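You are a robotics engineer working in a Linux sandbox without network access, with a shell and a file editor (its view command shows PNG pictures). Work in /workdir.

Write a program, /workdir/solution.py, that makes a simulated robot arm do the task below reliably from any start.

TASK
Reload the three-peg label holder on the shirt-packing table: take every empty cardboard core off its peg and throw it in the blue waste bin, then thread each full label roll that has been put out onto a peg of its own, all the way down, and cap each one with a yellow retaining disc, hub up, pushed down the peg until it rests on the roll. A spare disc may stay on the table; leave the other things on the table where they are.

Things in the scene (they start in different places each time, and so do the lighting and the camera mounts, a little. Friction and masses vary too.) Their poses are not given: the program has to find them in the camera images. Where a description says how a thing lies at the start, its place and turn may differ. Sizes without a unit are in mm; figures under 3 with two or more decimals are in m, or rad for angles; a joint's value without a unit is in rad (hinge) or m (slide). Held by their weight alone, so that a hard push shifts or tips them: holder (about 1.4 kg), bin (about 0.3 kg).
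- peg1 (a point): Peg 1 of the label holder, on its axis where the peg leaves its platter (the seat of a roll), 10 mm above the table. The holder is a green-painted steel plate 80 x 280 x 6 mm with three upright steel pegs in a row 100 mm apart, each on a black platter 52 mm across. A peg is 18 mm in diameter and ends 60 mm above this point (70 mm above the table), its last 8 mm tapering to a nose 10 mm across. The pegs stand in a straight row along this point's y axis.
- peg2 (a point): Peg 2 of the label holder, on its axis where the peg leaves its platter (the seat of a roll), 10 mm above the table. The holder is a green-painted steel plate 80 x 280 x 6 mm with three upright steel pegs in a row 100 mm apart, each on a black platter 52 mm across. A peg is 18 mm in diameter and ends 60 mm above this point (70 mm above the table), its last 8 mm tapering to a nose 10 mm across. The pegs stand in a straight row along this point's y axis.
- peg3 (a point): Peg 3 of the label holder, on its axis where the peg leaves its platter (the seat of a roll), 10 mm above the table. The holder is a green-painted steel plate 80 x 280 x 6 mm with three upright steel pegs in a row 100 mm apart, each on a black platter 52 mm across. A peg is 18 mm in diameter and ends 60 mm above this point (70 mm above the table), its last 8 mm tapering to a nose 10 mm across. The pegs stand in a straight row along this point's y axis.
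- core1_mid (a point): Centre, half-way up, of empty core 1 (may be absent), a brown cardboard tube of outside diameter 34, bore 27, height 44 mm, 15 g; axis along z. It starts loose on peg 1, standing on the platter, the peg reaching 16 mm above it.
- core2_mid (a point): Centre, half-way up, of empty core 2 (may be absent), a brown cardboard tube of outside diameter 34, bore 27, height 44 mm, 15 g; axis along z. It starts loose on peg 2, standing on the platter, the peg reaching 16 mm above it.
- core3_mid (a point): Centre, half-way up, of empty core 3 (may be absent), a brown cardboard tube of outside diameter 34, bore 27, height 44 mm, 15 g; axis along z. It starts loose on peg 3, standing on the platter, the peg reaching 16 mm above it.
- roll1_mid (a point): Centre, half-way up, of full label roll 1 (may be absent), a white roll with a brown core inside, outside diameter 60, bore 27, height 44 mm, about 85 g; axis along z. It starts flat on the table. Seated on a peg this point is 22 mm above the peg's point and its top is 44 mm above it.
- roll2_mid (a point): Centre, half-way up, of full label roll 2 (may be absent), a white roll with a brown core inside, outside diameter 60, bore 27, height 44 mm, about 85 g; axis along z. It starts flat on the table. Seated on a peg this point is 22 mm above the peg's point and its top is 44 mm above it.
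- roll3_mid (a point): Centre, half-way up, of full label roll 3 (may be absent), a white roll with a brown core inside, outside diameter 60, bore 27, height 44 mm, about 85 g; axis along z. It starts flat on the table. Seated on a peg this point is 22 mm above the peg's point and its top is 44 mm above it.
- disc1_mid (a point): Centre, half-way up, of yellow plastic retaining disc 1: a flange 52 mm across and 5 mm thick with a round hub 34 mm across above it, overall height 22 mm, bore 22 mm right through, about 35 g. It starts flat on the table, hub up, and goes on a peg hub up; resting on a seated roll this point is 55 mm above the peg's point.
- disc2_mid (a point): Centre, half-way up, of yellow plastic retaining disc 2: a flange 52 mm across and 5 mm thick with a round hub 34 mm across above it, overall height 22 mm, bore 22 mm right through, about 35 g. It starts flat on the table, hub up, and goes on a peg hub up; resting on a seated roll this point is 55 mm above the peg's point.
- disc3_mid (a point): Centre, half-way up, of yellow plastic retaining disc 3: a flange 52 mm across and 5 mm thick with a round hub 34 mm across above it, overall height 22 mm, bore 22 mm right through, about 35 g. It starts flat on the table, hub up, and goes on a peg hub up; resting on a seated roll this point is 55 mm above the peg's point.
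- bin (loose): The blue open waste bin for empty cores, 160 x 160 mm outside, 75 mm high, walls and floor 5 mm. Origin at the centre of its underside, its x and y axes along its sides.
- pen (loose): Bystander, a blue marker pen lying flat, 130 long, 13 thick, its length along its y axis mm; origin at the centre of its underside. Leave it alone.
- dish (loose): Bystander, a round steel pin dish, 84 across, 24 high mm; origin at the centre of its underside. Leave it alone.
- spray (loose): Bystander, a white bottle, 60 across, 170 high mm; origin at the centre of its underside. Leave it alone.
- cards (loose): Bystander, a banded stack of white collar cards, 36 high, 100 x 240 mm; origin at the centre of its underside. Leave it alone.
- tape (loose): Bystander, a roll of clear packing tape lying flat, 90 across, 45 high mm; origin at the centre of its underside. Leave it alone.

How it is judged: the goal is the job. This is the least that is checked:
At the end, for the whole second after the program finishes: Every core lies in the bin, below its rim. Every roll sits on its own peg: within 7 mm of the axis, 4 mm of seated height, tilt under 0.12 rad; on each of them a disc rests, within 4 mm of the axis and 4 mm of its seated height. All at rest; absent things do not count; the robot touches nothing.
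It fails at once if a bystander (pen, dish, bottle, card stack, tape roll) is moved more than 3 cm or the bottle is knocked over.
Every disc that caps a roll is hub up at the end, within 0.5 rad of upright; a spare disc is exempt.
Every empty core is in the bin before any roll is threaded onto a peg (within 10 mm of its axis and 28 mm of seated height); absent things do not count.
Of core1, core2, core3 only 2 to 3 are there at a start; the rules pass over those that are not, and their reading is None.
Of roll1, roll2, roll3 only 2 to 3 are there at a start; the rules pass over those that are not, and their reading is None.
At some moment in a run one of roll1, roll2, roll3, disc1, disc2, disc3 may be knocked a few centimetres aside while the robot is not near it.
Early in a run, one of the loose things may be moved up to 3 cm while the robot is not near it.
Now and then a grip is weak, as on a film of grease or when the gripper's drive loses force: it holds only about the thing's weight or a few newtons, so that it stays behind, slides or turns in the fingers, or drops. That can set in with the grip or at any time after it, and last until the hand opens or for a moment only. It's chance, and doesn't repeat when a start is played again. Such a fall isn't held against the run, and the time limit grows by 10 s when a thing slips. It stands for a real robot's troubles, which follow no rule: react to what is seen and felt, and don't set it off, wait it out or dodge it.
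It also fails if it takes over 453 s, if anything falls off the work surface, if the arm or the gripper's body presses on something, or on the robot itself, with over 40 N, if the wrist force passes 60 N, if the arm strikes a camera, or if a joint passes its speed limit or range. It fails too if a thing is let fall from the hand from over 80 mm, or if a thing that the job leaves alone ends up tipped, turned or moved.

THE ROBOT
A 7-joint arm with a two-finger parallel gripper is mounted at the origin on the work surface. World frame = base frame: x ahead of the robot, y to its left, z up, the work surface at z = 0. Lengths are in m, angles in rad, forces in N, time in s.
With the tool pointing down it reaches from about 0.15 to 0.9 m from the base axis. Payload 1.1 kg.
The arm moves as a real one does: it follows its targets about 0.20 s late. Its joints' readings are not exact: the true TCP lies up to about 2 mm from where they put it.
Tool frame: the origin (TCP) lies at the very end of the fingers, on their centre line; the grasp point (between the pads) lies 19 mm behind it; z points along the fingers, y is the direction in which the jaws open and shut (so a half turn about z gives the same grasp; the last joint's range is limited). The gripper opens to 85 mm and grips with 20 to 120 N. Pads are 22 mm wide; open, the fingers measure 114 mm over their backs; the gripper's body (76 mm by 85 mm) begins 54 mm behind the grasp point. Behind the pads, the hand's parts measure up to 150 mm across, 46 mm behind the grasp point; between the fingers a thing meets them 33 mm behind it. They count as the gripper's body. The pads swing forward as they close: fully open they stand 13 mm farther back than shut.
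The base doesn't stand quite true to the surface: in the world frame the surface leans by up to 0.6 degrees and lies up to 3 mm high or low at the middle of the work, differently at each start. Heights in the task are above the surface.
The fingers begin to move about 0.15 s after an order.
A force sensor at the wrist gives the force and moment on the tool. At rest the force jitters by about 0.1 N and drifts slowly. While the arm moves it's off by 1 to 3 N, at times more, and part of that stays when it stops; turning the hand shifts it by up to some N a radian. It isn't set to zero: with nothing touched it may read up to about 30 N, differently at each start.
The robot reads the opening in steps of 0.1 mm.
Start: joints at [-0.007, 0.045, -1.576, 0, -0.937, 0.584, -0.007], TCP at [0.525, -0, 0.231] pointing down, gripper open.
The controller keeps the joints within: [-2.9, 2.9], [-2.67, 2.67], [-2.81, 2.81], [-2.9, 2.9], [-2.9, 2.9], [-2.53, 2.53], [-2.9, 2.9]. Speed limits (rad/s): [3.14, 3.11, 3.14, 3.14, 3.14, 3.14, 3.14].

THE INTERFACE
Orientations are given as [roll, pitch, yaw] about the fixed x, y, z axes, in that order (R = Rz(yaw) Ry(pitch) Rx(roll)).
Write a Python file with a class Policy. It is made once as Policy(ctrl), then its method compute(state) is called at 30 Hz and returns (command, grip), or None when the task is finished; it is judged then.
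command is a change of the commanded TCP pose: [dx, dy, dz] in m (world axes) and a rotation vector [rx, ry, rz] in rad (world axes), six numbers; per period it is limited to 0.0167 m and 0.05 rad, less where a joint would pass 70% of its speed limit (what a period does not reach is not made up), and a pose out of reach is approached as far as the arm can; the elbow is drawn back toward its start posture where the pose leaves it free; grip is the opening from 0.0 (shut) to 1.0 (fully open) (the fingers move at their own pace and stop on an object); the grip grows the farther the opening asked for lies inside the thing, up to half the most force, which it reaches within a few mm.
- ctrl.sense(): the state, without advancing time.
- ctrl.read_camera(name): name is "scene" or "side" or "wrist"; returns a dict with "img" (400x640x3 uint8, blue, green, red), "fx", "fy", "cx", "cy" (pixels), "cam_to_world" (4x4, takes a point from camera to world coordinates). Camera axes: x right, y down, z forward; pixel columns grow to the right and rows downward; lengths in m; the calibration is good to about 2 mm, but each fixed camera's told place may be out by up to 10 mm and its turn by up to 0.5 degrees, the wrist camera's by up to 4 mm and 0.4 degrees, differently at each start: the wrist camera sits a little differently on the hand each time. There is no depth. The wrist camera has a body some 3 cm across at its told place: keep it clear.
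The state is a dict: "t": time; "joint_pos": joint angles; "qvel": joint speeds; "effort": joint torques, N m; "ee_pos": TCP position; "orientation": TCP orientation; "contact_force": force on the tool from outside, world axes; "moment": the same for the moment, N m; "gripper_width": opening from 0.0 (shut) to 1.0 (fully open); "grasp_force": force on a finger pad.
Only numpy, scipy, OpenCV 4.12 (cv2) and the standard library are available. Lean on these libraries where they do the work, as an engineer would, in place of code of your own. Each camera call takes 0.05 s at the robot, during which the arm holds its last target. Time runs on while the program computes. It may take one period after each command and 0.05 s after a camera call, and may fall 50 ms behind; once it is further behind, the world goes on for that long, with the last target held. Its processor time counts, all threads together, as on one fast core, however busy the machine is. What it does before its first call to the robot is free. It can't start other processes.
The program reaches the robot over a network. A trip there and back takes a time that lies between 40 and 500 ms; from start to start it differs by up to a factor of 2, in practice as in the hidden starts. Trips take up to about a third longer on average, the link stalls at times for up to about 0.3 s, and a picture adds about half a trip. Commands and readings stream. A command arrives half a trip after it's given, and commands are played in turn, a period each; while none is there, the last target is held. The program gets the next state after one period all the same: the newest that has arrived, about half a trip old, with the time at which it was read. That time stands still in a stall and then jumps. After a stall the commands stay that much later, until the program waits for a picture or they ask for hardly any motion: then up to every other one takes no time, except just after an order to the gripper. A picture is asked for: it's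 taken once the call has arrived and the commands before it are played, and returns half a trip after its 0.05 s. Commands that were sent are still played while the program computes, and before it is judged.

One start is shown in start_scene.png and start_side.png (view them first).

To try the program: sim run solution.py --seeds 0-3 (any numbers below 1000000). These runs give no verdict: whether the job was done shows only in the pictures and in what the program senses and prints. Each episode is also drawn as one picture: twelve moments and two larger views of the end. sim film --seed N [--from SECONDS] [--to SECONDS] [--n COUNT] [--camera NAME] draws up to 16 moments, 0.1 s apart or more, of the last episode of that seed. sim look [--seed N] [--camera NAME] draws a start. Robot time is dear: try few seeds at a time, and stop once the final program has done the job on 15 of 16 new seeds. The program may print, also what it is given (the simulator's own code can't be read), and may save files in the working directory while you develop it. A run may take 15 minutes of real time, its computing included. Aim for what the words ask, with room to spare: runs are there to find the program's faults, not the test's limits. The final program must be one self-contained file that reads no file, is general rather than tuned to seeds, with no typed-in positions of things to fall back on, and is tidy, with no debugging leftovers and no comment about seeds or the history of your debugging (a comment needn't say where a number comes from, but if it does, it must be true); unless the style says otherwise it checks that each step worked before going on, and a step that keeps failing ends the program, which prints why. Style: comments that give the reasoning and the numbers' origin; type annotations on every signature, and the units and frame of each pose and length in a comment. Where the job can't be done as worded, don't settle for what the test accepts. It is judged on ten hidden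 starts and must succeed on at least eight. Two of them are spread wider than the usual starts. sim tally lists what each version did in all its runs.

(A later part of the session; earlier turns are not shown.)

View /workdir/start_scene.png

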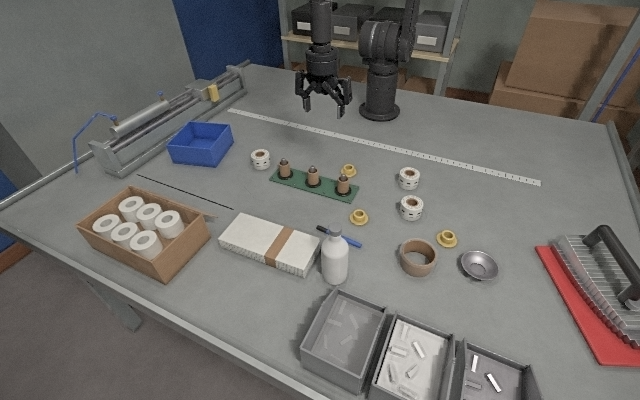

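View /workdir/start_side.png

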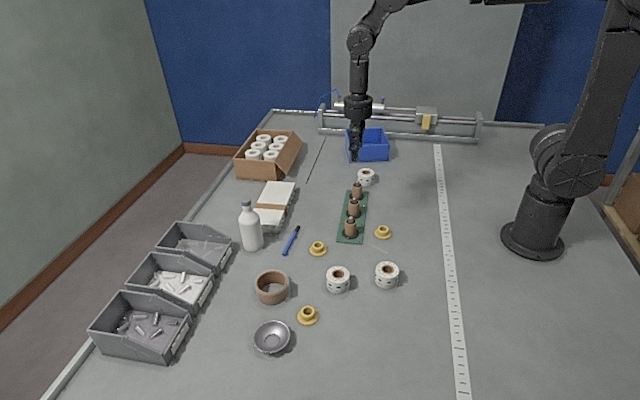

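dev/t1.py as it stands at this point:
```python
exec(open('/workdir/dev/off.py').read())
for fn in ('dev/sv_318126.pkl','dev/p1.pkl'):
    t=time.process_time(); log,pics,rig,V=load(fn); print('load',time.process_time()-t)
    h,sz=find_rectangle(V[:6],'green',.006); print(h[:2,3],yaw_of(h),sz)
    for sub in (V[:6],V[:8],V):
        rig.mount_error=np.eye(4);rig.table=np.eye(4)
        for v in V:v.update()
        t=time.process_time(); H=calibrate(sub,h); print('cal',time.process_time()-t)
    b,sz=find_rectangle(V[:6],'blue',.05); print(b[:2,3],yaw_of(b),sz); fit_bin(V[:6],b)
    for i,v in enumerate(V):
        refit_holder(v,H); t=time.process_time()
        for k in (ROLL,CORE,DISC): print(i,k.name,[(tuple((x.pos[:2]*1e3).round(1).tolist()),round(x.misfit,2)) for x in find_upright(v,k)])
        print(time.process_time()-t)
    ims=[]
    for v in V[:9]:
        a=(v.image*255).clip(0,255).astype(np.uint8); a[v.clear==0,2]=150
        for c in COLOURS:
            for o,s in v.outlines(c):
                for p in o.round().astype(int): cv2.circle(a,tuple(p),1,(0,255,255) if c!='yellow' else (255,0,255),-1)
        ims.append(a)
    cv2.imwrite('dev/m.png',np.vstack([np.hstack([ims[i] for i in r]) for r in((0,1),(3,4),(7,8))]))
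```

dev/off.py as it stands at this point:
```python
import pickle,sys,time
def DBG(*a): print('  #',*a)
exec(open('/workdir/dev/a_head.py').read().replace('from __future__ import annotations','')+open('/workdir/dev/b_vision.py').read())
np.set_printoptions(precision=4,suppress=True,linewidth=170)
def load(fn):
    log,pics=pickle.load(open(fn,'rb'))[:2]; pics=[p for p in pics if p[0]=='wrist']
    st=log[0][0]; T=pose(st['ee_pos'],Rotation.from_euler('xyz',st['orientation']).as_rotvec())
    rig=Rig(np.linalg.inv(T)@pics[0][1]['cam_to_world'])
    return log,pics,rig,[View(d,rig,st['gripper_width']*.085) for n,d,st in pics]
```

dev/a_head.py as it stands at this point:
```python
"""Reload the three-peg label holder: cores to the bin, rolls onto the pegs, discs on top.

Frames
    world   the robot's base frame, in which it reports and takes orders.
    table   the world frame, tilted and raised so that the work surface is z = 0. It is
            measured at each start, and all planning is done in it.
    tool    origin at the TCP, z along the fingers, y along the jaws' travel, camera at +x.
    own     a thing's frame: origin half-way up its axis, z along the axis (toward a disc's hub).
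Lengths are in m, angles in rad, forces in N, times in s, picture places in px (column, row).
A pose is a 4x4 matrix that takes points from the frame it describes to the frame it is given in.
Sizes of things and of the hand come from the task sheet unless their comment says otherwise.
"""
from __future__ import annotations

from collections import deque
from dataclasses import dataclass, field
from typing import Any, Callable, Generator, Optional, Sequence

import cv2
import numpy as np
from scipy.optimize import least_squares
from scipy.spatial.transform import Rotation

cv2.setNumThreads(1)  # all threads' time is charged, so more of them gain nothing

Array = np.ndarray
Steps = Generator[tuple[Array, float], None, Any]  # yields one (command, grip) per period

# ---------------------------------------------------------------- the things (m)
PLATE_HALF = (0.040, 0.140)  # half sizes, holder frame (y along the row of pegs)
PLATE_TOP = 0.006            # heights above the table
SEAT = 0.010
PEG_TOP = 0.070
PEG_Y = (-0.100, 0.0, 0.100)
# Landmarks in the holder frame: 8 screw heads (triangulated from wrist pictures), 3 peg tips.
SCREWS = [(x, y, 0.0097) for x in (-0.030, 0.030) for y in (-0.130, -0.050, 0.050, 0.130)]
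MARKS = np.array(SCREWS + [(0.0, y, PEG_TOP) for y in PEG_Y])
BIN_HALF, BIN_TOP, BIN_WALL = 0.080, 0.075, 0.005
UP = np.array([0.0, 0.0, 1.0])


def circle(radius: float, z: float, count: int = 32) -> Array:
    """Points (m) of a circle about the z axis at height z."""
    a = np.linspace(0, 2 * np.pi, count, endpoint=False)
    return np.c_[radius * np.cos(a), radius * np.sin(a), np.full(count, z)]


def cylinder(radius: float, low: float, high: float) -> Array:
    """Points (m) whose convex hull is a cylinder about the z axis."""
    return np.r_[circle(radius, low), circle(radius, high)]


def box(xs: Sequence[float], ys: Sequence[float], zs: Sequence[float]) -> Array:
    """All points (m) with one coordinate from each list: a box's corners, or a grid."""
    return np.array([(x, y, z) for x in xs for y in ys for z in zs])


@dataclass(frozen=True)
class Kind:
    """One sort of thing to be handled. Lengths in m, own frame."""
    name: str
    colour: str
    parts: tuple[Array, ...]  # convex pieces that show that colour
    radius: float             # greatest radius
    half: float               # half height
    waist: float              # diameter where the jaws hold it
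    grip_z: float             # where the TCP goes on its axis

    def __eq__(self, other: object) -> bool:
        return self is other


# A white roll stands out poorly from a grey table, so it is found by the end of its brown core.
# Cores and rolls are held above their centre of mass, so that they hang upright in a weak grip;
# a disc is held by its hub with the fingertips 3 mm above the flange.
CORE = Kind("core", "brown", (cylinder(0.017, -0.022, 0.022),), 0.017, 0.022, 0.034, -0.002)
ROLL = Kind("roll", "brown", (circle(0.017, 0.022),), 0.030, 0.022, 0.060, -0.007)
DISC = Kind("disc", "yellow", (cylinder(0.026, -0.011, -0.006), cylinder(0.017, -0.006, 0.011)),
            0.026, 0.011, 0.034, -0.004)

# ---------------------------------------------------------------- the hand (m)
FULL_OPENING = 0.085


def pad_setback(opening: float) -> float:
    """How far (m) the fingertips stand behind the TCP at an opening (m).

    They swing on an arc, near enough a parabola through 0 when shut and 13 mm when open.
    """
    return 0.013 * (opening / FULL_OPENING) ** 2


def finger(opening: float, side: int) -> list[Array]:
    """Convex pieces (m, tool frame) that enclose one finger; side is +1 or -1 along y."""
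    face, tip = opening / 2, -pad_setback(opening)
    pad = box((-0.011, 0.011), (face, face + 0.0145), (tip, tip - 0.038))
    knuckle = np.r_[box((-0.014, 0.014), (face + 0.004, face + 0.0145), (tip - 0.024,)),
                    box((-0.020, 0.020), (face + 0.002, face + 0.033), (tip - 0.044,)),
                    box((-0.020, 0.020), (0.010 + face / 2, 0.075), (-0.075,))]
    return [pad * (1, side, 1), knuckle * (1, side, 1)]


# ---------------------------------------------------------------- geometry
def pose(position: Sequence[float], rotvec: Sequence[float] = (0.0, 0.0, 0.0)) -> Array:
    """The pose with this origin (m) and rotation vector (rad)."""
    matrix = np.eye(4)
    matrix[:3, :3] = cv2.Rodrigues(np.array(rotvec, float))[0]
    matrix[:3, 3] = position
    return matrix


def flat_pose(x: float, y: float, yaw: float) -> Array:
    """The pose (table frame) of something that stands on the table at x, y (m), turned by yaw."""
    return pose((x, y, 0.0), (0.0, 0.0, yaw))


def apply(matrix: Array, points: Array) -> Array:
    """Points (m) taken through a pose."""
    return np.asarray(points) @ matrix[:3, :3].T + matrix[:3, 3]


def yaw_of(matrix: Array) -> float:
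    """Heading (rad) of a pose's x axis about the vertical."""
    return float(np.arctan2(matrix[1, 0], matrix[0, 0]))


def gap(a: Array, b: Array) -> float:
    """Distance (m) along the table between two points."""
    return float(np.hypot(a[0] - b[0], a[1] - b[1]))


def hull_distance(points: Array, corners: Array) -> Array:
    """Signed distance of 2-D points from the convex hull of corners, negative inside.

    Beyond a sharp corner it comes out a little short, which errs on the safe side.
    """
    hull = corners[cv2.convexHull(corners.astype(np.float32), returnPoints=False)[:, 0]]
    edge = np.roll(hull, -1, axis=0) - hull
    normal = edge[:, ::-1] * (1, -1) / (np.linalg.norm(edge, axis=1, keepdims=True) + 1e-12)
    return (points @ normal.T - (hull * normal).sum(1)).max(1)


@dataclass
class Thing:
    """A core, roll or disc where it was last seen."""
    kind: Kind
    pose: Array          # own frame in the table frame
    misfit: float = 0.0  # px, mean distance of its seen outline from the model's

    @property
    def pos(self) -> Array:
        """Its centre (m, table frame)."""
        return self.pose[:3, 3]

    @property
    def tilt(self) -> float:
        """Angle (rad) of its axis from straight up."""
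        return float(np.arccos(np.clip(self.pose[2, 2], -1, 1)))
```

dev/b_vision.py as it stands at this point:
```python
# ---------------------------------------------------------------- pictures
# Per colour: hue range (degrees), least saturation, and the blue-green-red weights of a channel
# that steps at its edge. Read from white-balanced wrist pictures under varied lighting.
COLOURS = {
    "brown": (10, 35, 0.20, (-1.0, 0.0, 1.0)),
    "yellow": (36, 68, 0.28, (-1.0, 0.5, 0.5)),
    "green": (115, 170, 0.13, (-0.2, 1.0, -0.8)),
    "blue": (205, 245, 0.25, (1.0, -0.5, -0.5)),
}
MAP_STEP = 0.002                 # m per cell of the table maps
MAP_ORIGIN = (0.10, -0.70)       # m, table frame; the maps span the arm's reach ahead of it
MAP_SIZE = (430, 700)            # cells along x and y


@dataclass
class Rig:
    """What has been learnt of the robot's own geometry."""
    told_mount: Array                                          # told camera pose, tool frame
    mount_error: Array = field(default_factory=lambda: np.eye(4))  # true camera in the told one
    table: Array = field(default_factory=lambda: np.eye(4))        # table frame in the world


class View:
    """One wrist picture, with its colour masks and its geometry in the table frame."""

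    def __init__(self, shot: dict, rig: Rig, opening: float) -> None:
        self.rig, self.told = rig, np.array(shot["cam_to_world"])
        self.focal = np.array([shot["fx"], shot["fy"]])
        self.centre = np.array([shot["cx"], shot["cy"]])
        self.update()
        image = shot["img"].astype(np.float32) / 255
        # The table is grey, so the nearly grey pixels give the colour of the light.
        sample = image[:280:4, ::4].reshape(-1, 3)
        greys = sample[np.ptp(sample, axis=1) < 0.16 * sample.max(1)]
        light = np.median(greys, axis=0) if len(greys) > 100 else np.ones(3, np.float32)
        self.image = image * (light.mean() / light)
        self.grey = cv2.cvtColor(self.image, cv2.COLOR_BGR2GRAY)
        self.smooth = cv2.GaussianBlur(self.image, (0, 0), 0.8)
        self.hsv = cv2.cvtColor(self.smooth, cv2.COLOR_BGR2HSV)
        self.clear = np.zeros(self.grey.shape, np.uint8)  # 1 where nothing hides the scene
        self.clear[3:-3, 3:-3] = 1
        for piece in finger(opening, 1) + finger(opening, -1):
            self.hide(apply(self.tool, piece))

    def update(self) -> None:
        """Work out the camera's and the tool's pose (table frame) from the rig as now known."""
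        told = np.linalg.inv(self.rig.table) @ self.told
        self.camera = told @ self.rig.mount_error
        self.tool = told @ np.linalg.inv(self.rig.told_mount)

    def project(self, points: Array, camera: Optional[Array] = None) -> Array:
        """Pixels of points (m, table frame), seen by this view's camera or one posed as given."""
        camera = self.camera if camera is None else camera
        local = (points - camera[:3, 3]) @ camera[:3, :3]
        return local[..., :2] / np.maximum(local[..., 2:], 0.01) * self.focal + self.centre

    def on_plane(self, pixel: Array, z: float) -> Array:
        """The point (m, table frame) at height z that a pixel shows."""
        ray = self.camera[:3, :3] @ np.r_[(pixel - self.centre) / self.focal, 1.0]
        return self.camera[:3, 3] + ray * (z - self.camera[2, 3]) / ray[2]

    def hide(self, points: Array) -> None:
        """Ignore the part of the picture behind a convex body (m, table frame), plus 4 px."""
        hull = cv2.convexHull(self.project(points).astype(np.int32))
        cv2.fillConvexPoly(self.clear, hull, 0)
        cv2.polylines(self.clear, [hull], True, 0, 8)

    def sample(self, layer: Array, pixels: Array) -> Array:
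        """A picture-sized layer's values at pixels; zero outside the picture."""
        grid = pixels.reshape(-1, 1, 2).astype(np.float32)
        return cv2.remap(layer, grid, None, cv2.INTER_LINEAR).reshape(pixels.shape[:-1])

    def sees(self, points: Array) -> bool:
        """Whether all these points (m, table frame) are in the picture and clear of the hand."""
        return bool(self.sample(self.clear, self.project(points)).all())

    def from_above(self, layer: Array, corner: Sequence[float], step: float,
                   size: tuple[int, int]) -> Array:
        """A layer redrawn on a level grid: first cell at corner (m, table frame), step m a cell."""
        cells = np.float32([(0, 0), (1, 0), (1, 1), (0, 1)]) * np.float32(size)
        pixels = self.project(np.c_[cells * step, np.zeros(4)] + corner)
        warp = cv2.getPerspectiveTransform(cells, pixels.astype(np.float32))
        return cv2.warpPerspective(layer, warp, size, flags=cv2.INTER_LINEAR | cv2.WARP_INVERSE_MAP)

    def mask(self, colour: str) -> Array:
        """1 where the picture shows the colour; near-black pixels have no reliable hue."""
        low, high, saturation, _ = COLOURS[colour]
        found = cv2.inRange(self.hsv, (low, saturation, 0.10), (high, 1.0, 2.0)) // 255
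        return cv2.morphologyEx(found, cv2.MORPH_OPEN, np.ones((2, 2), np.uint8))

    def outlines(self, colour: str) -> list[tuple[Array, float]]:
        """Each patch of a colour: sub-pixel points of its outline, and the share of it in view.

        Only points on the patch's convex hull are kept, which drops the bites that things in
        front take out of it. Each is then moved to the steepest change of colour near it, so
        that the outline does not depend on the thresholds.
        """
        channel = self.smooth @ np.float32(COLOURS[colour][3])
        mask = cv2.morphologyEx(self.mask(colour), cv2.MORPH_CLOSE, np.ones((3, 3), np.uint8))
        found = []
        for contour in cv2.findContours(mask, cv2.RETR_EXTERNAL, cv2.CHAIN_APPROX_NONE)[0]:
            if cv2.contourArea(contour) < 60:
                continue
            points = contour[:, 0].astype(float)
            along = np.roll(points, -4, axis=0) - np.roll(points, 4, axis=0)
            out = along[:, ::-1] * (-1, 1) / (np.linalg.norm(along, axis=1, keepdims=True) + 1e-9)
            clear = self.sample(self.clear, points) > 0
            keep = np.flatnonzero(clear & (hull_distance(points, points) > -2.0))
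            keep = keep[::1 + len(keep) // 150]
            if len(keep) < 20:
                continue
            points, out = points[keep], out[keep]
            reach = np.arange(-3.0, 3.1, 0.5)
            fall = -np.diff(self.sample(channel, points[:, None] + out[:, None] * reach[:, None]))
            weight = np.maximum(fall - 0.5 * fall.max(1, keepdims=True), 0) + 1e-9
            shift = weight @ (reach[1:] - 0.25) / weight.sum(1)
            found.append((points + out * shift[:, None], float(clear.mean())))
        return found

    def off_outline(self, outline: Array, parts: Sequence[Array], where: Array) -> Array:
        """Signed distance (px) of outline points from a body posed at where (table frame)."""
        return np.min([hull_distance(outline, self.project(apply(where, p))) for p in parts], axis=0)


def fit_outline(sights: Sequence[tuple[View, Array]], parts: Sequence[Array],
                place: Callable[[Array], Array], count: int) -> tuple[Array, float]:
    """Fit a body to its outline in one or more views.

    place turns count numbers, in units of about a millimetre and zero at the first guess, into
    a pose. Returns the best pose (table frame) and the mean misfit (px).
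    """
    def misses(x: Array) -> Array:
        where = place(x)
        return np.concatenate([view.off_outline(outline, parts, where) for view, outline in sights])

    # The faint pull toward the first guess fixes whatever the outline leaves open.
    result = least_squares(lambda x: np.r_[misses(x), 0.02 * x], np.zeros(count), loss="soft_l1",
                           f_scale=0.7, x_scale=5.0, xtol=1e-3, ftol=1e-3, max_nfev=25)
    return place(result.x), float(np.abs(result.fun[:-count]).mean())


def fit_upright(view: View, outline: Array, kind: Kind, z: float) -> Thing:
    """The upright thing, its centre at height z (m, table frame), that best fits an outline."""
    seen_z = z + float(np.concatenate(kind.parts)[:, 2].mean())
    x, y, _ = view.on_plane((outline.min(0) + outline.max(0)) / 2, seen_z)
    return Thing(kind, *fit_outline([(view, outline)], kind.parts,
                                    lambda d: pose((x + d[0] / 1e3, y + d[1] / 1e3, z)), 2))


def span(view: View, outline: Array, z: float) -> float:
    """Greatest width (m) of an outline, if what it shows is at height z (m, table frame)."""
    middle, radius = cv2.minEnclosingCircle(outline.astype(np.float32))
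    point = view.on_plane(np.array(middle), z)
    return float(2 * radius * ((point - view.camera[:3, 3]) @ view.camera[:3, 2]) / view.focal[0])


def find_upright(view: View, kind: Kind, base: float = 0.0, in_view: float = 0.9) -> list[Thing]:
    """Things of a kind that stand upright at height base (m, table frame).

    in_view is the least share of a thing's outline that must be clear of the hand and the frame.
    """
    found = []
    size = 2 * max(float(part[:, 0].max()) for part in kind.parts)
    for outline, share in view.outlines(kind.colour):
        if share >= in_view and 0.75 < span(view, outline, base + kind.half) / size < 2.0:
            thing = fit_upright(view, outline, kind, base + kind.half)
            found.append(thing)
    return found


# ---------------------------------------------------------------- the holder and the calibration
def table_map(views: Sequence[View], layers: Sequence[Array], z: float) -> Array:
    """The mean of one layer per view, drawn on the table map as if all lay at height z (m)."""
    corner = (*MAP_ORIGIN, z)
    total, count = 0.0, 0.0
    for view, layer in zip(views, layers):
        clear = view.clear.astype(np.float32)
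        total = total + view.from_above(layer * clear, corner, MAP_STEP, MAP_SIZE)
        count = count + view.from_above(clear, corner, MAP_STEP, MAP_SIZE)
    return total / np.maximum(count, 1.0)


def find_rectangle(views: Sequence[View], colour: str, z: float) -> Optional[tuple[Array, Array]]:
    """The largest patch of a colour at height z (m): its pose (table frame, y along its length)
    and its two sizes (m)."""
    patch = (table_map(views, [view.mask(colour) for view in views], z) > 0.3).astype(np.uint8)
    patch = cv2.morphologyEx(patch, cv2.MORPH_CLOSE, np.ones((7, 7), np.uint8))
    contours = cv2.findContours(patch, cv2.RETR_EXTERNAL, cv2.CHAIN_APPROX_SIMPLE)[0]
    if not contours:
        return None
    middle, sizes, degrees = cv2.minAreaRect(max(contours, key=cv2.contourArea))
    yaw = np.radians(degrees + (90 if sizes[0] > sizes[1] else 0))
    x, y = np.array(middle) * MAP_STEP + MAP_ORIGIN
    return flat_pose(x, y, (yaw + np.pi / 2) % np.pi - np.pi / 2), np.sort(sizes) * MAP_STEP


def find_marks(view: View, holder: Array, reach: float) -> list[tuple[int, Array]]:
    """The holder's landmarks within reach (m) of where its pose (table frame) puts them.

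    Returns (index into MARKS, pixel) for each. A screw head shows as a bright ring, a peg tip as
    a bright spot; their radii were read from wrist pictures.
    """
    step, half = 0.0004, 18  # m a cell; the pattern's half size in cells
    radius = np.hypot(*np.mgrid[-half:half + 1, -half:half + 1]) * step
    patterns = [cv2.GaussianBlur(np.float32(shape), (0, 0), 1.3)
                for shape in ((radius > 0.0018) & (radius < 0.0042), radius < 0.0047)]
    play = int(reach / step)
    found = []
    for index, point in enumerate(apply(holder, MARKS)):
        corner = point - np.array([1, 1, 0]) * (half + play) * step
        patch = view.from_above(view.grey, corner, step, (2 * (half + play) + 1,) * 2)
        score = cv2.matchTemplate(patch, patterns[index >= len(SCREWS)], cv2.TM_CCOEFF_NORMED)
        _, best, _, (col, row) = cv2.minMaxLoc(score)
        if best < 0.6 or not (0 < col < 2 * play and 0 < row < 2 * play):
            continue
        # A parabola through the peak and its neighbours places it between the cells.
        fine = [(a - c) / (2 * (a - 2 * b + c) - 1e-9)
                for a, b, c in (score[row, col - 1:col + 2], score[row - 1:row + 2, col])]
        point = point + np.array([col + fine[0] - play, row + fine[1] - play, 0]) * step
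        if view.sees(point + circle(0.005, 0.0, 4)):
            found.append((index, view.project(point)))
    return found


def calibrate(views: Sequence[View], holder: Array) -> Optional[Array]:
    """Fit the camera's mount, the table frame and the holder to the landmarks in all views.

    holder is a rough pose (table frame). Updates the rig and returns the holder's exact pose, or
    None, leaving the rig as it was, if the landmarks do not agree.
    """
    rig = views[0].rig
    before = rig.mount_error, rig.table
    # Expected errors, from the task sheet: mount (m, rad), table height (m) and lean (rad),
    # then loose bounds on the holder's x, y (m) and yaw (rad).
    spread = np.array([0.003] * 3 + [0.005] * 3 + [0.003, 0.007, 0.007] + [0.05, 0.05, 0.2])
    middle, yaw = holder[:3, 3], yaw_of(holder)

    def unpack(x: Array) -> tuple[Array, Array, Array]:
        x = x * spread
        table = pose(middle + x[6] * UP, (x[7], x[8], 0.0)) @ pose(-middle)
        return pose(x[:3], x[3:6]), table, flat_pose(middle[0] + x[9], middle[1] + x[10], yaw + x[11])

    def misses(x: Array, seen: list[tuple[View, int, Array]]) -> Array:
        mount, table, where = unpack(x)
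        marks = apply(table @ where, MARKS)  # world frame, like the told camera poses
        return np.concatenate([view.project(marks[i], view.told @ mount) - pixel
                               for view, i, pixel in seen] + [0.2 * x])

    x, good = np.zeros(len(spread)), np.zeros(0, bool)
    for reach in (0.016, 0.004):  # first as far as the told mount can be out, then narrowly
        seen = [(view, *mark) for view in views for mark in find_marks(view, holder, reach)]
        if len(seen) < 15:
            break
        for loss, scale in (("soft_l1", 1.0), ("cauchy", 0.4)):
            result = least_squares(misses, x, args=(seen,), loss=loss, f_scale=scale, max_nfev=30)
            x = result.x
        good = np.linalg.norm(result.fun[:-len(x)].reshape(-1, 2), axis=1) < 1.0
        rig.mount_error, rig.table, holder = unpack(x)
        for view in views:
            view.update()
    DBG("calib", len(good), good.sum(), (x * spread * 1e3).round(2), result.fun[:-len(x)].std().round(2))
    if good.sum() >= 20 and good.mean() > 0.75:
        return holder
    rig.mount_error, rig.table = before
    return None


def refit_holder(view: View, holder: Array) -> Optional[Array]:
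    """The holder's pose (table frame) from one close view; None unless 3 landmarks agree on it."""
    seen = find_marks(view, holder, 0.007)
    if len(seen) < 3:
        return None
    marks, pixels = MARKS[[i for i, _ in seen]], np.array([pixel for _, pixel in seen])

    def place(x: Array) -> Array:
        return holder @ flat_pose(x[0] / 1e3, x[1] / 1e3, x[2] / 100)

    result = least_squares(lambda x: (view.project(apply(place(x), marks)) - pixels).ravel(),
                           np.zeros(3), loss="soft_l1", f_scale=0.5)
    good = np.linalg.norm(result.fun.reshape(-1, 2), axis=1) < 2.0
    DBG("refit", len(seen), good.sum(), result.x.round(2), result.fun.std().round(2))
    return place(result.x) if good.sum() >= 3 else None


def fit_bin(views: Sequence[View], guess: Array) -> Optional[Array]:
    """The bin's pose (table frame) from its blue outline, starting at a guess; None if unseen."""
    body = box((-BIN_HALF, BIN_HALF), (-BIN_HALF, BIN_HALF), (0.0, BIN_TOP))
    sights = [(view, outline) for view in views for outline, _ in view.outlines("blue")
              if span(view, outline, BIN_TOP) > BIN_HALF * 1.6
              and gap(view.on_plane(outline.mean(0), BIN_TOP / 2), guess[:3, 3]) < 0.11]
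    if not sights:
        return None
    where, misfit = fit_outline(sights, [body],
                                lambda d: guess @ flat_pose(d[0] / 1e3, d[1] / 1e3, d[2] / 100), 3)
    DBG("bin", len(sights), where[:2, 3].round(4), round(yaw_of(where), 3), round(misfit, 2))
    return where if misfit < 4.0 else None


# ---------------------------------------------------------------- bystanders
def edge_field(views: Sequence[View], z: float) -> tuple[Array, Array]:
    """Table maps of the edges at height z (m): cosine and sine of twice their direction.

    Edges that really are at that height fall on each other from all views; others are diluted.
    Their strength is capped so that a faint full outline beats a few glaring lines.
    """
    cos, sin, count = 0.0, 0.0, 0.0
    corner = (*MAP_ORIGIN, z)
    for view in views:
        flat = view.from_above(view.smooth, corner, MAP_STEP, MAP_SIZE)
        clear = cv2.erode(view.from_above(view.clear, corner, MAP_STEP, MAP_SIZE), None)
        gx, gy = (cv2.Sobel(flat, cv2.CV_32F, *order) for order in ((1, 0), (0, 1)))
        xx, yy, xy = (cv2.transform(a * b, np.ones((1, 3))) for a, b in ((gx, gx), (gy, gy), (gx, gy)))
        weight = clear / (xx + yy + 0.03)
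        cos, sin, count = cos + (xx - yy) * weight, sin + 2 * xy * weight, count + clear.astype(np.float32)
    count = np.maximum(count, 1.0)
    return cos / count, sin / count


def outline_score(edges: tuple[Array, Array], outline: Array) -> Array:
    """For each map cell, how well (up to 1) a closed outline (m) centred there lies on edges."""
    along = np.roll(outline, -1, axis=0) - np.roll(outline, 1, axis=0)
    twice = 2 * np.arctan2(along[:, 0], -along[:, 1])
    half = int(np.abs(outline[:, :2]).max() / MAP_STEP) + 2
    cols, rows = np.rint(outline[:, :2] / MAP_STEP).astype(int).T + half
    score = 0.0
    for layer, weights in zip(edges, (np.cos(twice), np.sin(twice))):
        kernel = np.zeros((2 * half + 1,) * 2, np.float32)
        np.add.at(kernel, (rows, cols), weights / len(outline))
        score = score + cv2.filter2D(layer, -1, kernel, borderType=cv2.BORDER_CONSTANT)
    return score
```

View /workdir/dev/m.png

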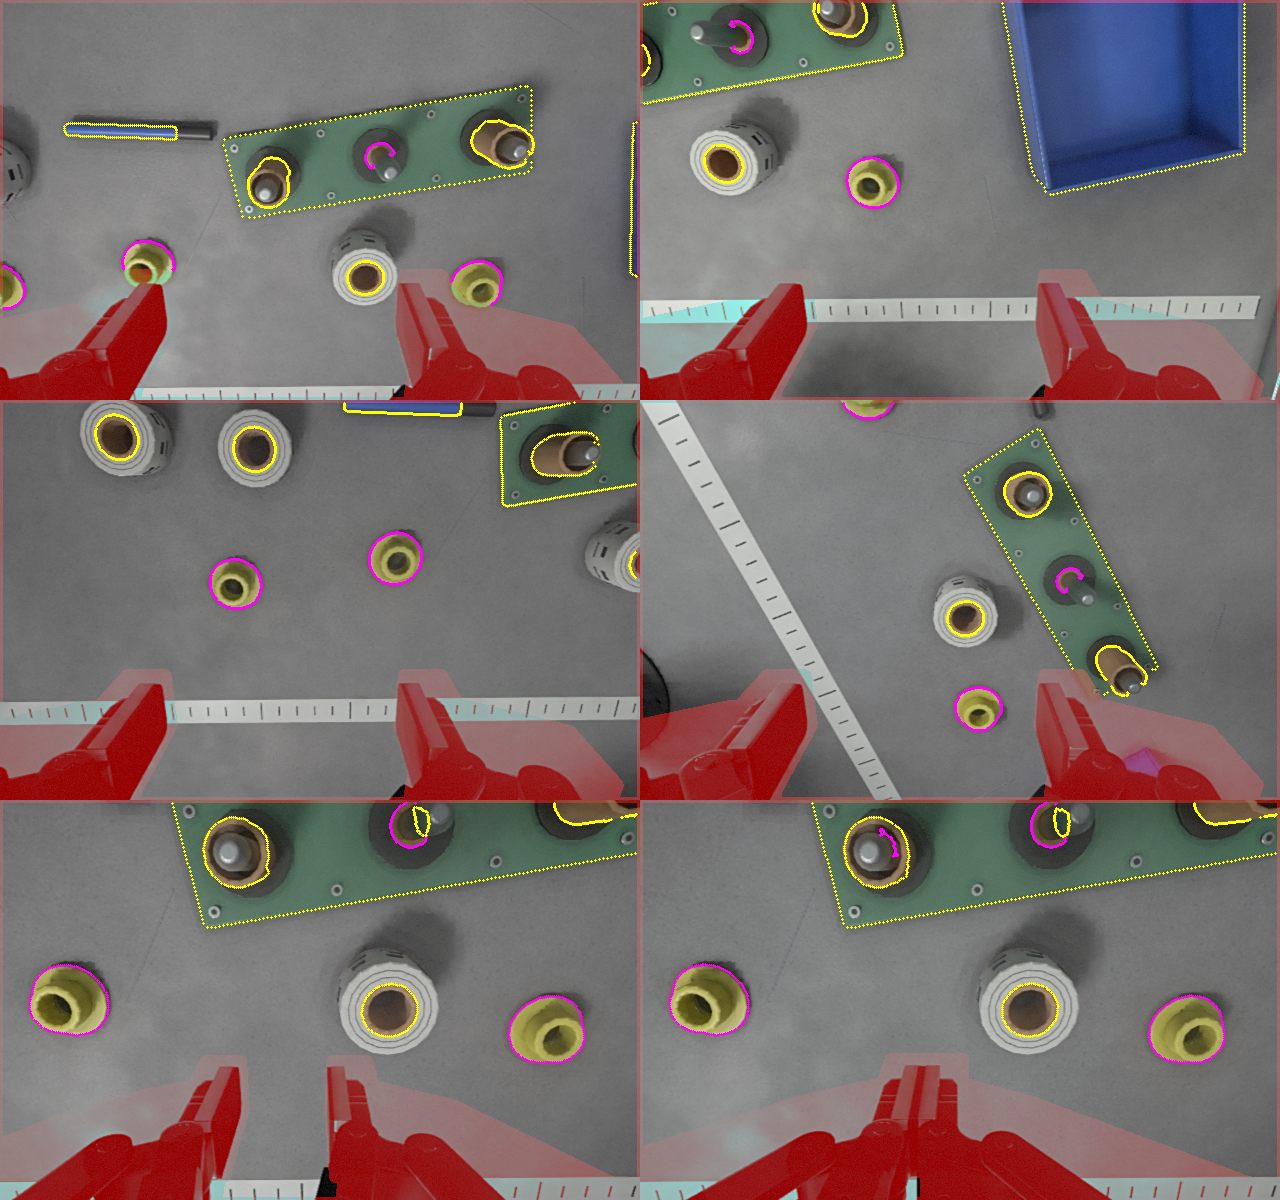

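```bash
cd /workdir; cat > dev/t2.py <<'E'
exec(open('/workdir/dev/off.py').read())
log,pics,rig,V=load('dev/sv_318126.pkl')
t=time.process_time(); View(pics[0][1],rig,.085); print('view',time.process_time()-t)
h,sz=find_rectangle(V[:6],'green',.006); H=calibrate(V,h)
for v in V:
    for o,s in v.outlines('yellow'):
        if s>.9 and len(o)>60:
            th=fit_upright(v,o,DISC,.011); e=v.off_outline(o,DISC.parts,th.pose); d=np.linalg.norm(th.pos-v.camera[:3,3])/.403; print('disc',(e.mean()*d).round(2),(e.std()*d).round(2))
ims=[]
for z,r in((.17,.016),(.17,.014),(.11,.03),(.07,.03),(.045,.045),(.024,.042)):
    t=time.process_time(); E=edge_field(V[1:6],z); t1=time.process_time(); s=outline_score(E,circle(r,0,64)); t2=time.process_time()
    ims.append(np.hypot(*E)); out=[]
    for k in range(4):
        _,m,_,l=cv2.minMaxLoc(s); out.append((round(m,2),(np.array(l)*MAP_STEP+MAP_ORIGIN).round(3))); cv2.circle(s,l,12,0,-1)
    print(z,r,round(t1-t,3),round(t2-t1,3),out)
cv2.imwrite('dev/m.png',np.hstack([ims[0],ims[2],ims[4]])*255)
E
python3 dev/t2.py
```

View /workdir/dev/m.png

```text
view 0.07443429099999999
  # calib 53 52 [-1.51  1.27 -1.    1.78  2.63  6.1  -0.94 -2.77 -2.44  1.02 -0.69 -6.9 ] 0.29
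disc -0.83 0.4
disc -1.02 0.48
disc -0.99 0.35
disc -0.83 0.3
disc -0.97 0.31
disc -0.67 0.26
disc -0.55 0.23
disc -1.24 0.48
disc -0.98 0.47
disc -0.88 0.49
disc -0.91 0.39
disc -0.7 0.38
disc -1.07 0.4
disc -1.1 0.45
disc -1.17 0.43
0.17 0.016 0.269 0.065 [(0.83, array([0.514, 0.426])), (0.79, array([0.614, 0.464])), (0.74, array([0.506, 0.282])), (0.72, array([0.432, 0.306]))]
0.17 0.014 0.112 0.064 [(0.89, array([0.436, 0.308])), (0.82, array([0.516, 0.424])), (0.81, array([0.614, 0.464])), (0.68, array([0.752, 0.232]))]
0.11 0.03 0.09 0.075 [(0.67, array([0.628, 0.468])), (0.61, array([ 0.852, -0.288])), (0.59, array([0.708, 0.362])), (0.53, array([ 0.858, -0.352]))]
0.07 0.03 0.087 0.074 [(0.92, array([ 0.886, -0.27 ])), (0.67, array([ 0.886, -0.338])), (0.51, array([0.728, 0.348])), (0.47, array([ 0.886, -0.402]))]
0.045 0.045 0.111 0.081 [(0.57, array([0.724, 0.348])), (0.53, array([0.632, 0.458])), (0.41, array([0.866, 0.39 ])), (0.4, array([0.868, 0.362]))]
0.024 0.042 0.087 0.081 [(0.74, array([0.638, 0.468])), (0.64, array([0.732, 0.334])), (0.46, array([ 0.93 , -0.322])), (0.4, array([0.628, 0.446]))]
[ WARN:0@2.669] global loadsave.cpp:1063 imwrite_ Unsupported depth image for selected encoder is fallbacked to CV_8U.
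```

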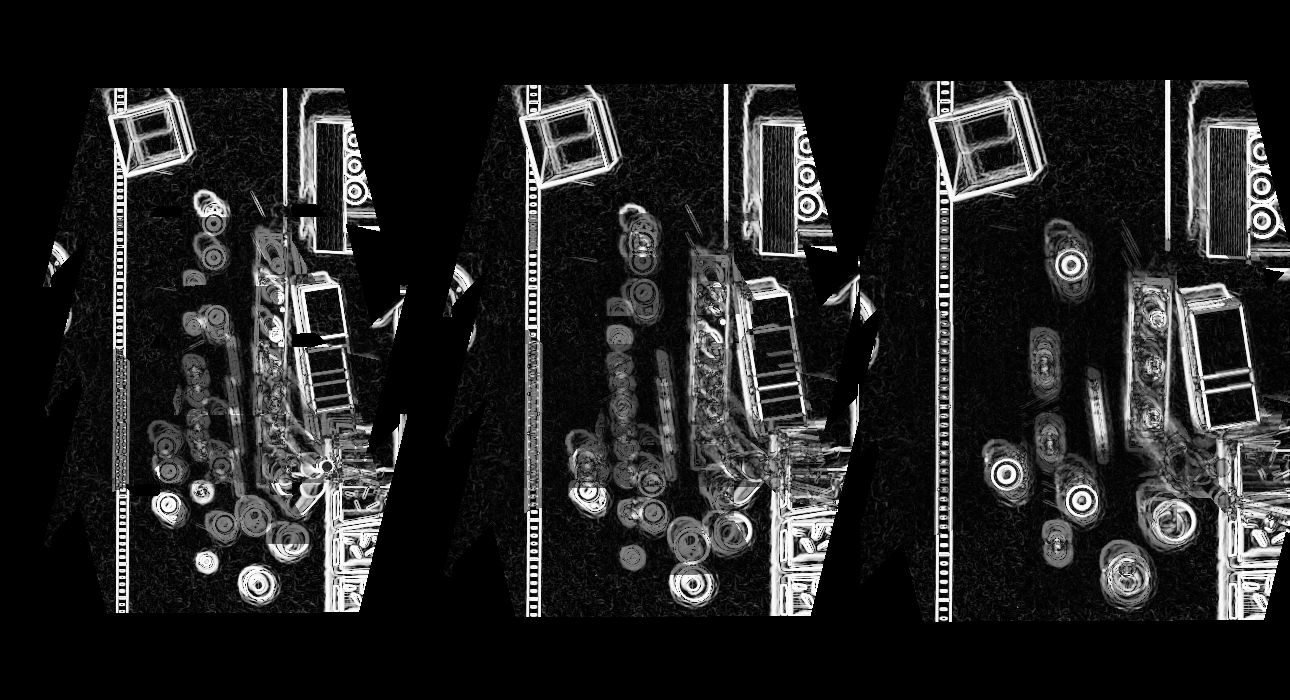

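```bash
cd /workdir; python3 - <<'E'
import re
s=open('dev/a_head.py').read()
s=s.replace('''DISC = Kind("disc", "yellow", (cylinder(0.026, -0.011, -0.006), cylinder(0.017, -0.006, 0.011)),''','''# The disc's faceted outline measures 0.8 mm inside its stated radii in the pictures.
DISC = Kind("disc", "yellow", (cylinder(0.0252, -0.011, -0.006), cylinder(0.0162, -0.006, 0.011)),''')
s=s.replace('''@dataclass(frozen=True)
class Kind''','''@dataclass(frozen=True, eq=False)
class Kind''').replace('''
    def __eq__(self, other: object) -> bool:
        return self is other
''','').replace("@dataclass\nclass Thing","@dataclass(eq=False)\nclass Thing")
s=s.replace('''# ---------------------------------------------------------------- geometry
''','''def hand_points(opening: float) -> Array:
    """Points (m, tool frame) strewn over the whole hand and its camera, for clearance checks."""
    body = box((-0.038, 0.038), (-0.043, 0.043), (-0.073,))
    camera = box((0.038, 0.104), (-0.008, 0.032), (-0.122,))  # its told place, 20 mm all round
    points = []
    for piece in finger(opening, 1) + finger(opening, -1) + [body, camera]:
        i, j = np.triu_indices(len(piece), 1)
        points += [piece] + [piece[i] + t * (piece[j] - piece[i]) for t in (1 / 3, 2 / 3)]
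    return np.concatenate(points)


# ---------------------------------------------------------------- geometry
''')
s=s.replace('''def apply(matrix''','''def tool_pose(position: Sequence[float], yaw: float, pitch: float = 0.0) -> Array:
    """A tool pose (table frame): TCP at position (m), fingers down, camera toward heading yaw.

    pitch (rad) leans the hand about the jaws' axis; positive lowers the camera's side.
    """
    return pose(position, (0.0, 0.0, yaw)) @ pose((0, 0, 0), (0.0, pitch, 0.0)) @ np.diag([1, -1, -1, 1])


def raised(matrix: Array, z: float) -> Array:
    """The same pose (table frame) with its origin moved to height z (m)."""
    return pose((0.0, 0.0, z - matrix[2, 3])) @ matrix


def apply(matrix''')
open('dev/a_head.py','w').write(s)

s=open('dev/b_vision.py').read()
a=s.index('def find_rectangle'); b=s.index('def find_marks')
s=s[:a]+'''def find_rectangle(views: Sequence[View], colour: str, z: float,
                   size: tuple[float, float]) -> Optional[Array]:
    """Pose (table frame) of the patch of a colour at height z (m) most like a rectangle of this
    size (m, short side along x, long side along y); None if none is within a factor of two."""
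    patch = (table_map(views, [view.mask(colour) for view in views], z) > 0.3).astype(np.uint8)
    patch = cv2.morphologyEx(patch, cv2.MORPH_CLOSE, np.ones((3, 3), np.uint8))
    best, least = None, np.log(2.0)
    for contour in cv2.findContours(patch, cv2.RETR_EXTERNAL, cv2.CHAIN_APPROX_SIMPLE)[0]:
        middle, sides, degrees = cv2.minAreaRect(contour)
        unlike = np.linalg.norm(np.log((np.sort(sides) + 1) * MAP_STEP / size))
        if unlike < least:
            yaw = np.radians(degrees + (90 if sides[0] > sides[1] else 0))
            x, y = np.array(middle) * MAP_STEP + MAP_ORIGIN
            best, least = flat_pose(x, y, (yaw + np.pi / 2) % np.pi - np.pi / 2), unlike
    return best


'''+s[b:]
s=s.replace('''    """One wrist picture, with its colour masks and its geometry in the table frame."""

    def __init__(self, shot: dict, rig: Rig, opening: float) -> None:
        self.rig, self.told = rig, np.array(shot["cam_to_world"])''','''    """One picture, with its colour masks and its geometry in the table frame."""

    def __init__(self, shot: dict, rig: Rig, opening: Optional[float]) -> None:
        """opening is the jaws' (m) for a wrist picture, None for one from a fixed camera."""
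        self.rig, self.told = rig, np.array(shot["cam_to_world"])
        self.on_wrist = opening is not None''')
s=s.replace('''        for piece in finger(opening, 1) + finger(opening, -1):
            self.hide(apply(self.tool, piece))''','''        if self.on_wrist:
            for piece in finger(opening, 1) + finger(opening, -1):
                self.hide(apply(self.tool, piece))''')
s=s.replace("self.camera = told @ self.rig.mount_error","self.camera = told @ self.rig.mount_error if self.on_wrist else told")
s=s.replace('''        grid = pixels.reshape(-1, 1, 2).astype(np.float32)
''','''        grid = np.float32(pixels if pixels.ndim == 3 else pixels.reshape(-1, 1, 2))
''')
a=s.index('def edge_field')
s=s[:a]+'''@dataclass
class Obstacle:
    """An upright prism to keep the hand away from."""
    corners: Array  # m, table frame; the convex hull of their x, y is its footprint
    top: float      # m above the table


def edge_directions(image: Array) -> tuple[Array, Array]:
    """Cosine and sine of twice each edge's direction, fading to zero where there is no edge.

    The strength is capped so that a faint full outline beats a few glaring lines.
    """
    gx, gy = (cv2.Sobel(image, cv2.CV_32F, *order) for order in ((1, 0), (0, 1)))
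    xx, yy, xy = (cv2.transform(a * b, np.ones((1, 3))) for a, b in ((gx, gx), (gy, gy), (gx, gy)))
    return (xx - yy) / (xx + yy + 0.03), 2 * xy / (xx + yy + 0.03)


def ring_scores(views: Sequence[View], radius: float, z: float) -> Array:
    """For each table map cell, how well (up to 1) edges form a level ring there at height z (m)."""
    cos, sin, count = 0.0, 0.0, 0.0
    for view in views:
        flat, clear = (view.from_above(layer, (*MAP_ORIGIN, z), MAP_STEP, MAP_SIZE)
                       for layer in (view.smooth, view.clear))
        clear = cv2.erode(clear, None).astype(np.float32)
        c, s = edge_directions(flat)
        cos, sin, count = cos + c * clear, sin + s * clear, count + clear
    half = int(radius / MAP_STEP) + 2
    rows, cols = np.mgrid[-half:half + 1, -half:half + 1]
    ring = np.abs(np.hypot(rows, cols) - radius / MAP_STEP) < 0.7
    twice = 2 * np.arctan2(rows, cols)
    return sum(cv2.filter2D(layer / np.maximum(count, 1), -1, np.float32(ring * wave / ring.sum()))
               for layer, wave in ((cos, np.cos(twice)), (sin, np.sin(twice))))


def find_bottle(views: Sequence[View]) -> Array:
    """Where (m, table frame) the edges in all views best match the bottle's sides and cap.

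    The body's height, 110 mm, and the cap's radius, 14 mm, were read from pictures.
    """
    step = 0.005
    rows, cols = np.mgrid[:MAP_SIZE[1] * MAP_STEP:step, :MAP_SIZE[0] * MAP_STEP:step]
    feet = np.float32(np.dstack([cols + MAP_ORIGIN[0], rows + MAP_ORIGIN[1], 0 * rows]))
    total = np.zeros(rows.shape, np.float32)
    for view in views:
        cos, sin = (cv2.GaussianBlur(layer * view.clear, (0, 0), 1.0)
                    for layer in edge_directions(view.smooth))
        across = np.cross(feet - view.camera[:3, 3], UP)
        across *= 0.030 / (np.linalg.norm(across, axis=2, keepdims=True) + 1e-9)
        lines = [[view.project(feet + side * across + z * UP) for z in (0.0, 0.110)] for side in (1, -1)]
        cap = [view.project(feet + point) for point in circle(0.014, 0.170, 8)]
        stretches = [(a, b, a + t * (b - a)) for a, b in lines for t in np.linspace(0.1, 0.9, 6)]
        stretches += [(cap[i - 2], cap[i], cap[i - 1]) for i in range(len(cap))]
        score = np.zeros_like(total)
        for a, b, at in stretches:
            dx, dy = np.moveaxis(np.float32(b - a), 2, 0)
            score += (view.sample(cos, at) * (dy * dy - dx * dx)
                      - view.sample(sin, at) * 2 * dx * dy) / (dx * dx + dy * dy + 1e-9)
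        # A fixed camera's told pose can put the bottle some 15 mm off.
        total += score / len(stretches) if view.on_wrist else 1.5 * cv2.dilate(score, np.ones((7, 7))) / len(stretches)
    col, row = cv2.minMaxLoc(total)[3]
    t2=total.copy(); cv2.circle(t2,(col,row),10,0,-1); DBG("bottle", feet[row, col], total.max(), t2.max(), feet[cv2.minMaxLoc(t2)[3][::-1]])
    return feet[row, col].astype(float)


def find_bystanders(wrist: Sequence[View], fixed: Sequence[View]) -> list[Obstacle]:
    """The bottle, dish, tape, pen and cards as obstacles (table frame)."""
    found = [Obstacle(find_bottle([*wrist, *fixed]) + circle(0.035, 0.0, 16), 0.170)]

    # Dish and tape look alike from above, so both get the tape's larger size and some slack.
    taken: list[tuple[int, int]] = []
    for radius, z in ((0.042, 0.024), (0.045, 0.045)):
        score = ring_scores(wrist, radius, z)
        for cell in taken:
            cv2.circle(score, cell, int(0.06 / MAP_STEP), 0, -1)
        taken.append(cv2.minMaxLoc(score)[3])
        x, y = np.array(taken[-1]) * MAP_STEP + MAP_ORIGIN
        found.append(Obstacle(circle(0.048, 0.0, 16) + (x, y, 0.0), 0.045))

    # The pen's blue barrel and the cards' brown band give a line and a heading. Neither is in
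    # the middle: the pen goes on into a black cap, and more of the white cards lies on one side.
    # Patch sizes and offsets (m, patch frame) were read from pictures.
    grey = [view.grey for view in wrist]
    for colour, z, patch, half, offset, probe, sign, top in (
            ("blue", 0.007, (0.013, 0.100), (0.008, 0.068), (0.0, 0.015), (0.0, 0.065), -1, 0.013),
            ("brown", 0.036, (0.032, 0.104), (0.125, 0.053), (0.030, 0.0), (0.120, 0.0), 1, 0.036)):
        where = find_rectangle(wrist, colour, z, patch)
        if where is None:
            continue
        ends = apply(where, [(side * probe[0], side * probe[1], 0.0) for side in (1, -1)])
        shade = wrist[0].sample(table_map(wrist, grey, z), (ends[:, :2] - MAP_ORIGIN) / MAP_STEP)
        side = sign if shade[0] > shade[1] else -sign
        outline = box((-half[0], half[0]), (-half[1], half[1]), (0.0,)) + side * np.r_[offset, 0.0]
        found.append(Obstacle(apply(where, outline), top))
    return found


def clearance(points: Array, obstacles: Sequence[Obstacle]) -> Array:
    """Least distance (m) from any obstacle for each set in points (m, table frame, sets x n x 3)."""
    flat = points.reshape(-1, 3)
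    room = np.full(len(flat), 0.1)
    for obstacle in obstacles:
        low, high = obstacle.corners[:, :2].min(0) - 0.04, obstacle.corners[:, :2].max(0) + 0.04
        near = np.flatnonzero((flat[:, 2] < obstacle.top + 0.04)
                              & ((flat[:, :2] > low) & (flat[:, :2] < high)).all(1))
        if len(near):
            beside = hull_distance(flat[near, :2], obstacle.corners[:, :2])
            room[near] = np.minimum(room[near], np.maximum(beside, flat[near, 2] - obstacle.top))
    return room.reshape(points.shape[:2]).min(1)


'''
open('dev/b_vision.py','w').write(s)
E
cat > dev/t3.py <<'E'
exec(open('/workdir/dev/off.py').read())
for fn in ('dev/sv_318126.pkl','dev/p1.pkl'):
    log,pics,rig,V=load(fn); F=[View(d,rig,None) for n,d,st in pickle.load(open(fn,'rb'))[1] if n!='wrist']
    H=calibrate(V,find_rectangle(V[:6],'green',.006,(.08,.28)))
    t=time.process_time(); O=find_bystanders(V[1:6],F); print(time.process_time()-t)
    a=np.dstack([table_map(V[1:6],[v.image[...,k] for v in V[1:6]],.036) for k in range(3)]); a=(a*255).clip(0,255).astype(np.uint8)
    for o in O: cv2.polylines(a,[cv2.convexHull(((o.corners[:,:2]-MAP_ORIGIN)/MAP_STEP).astype(np.int32))],True,(0,0,255))
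    cv2.imwrite('dev/m.png',cv2.resize(a,None,fx=2,fy=2)); break
E
python3 dev/t3.py
```

View /workdir/dev/m.png

```text
  # calib 53 52 [-1.51  1.27 -1.    1.78  2.63  6.1  -0.94 -2.77 -2.44  1.02 -0.69 -6.9 ] 0.29
  # bottle [0.75 0.23 0.  ] 2.9728303 1.5383165 [0.795 0.19  0.   ]
1.673037967
```

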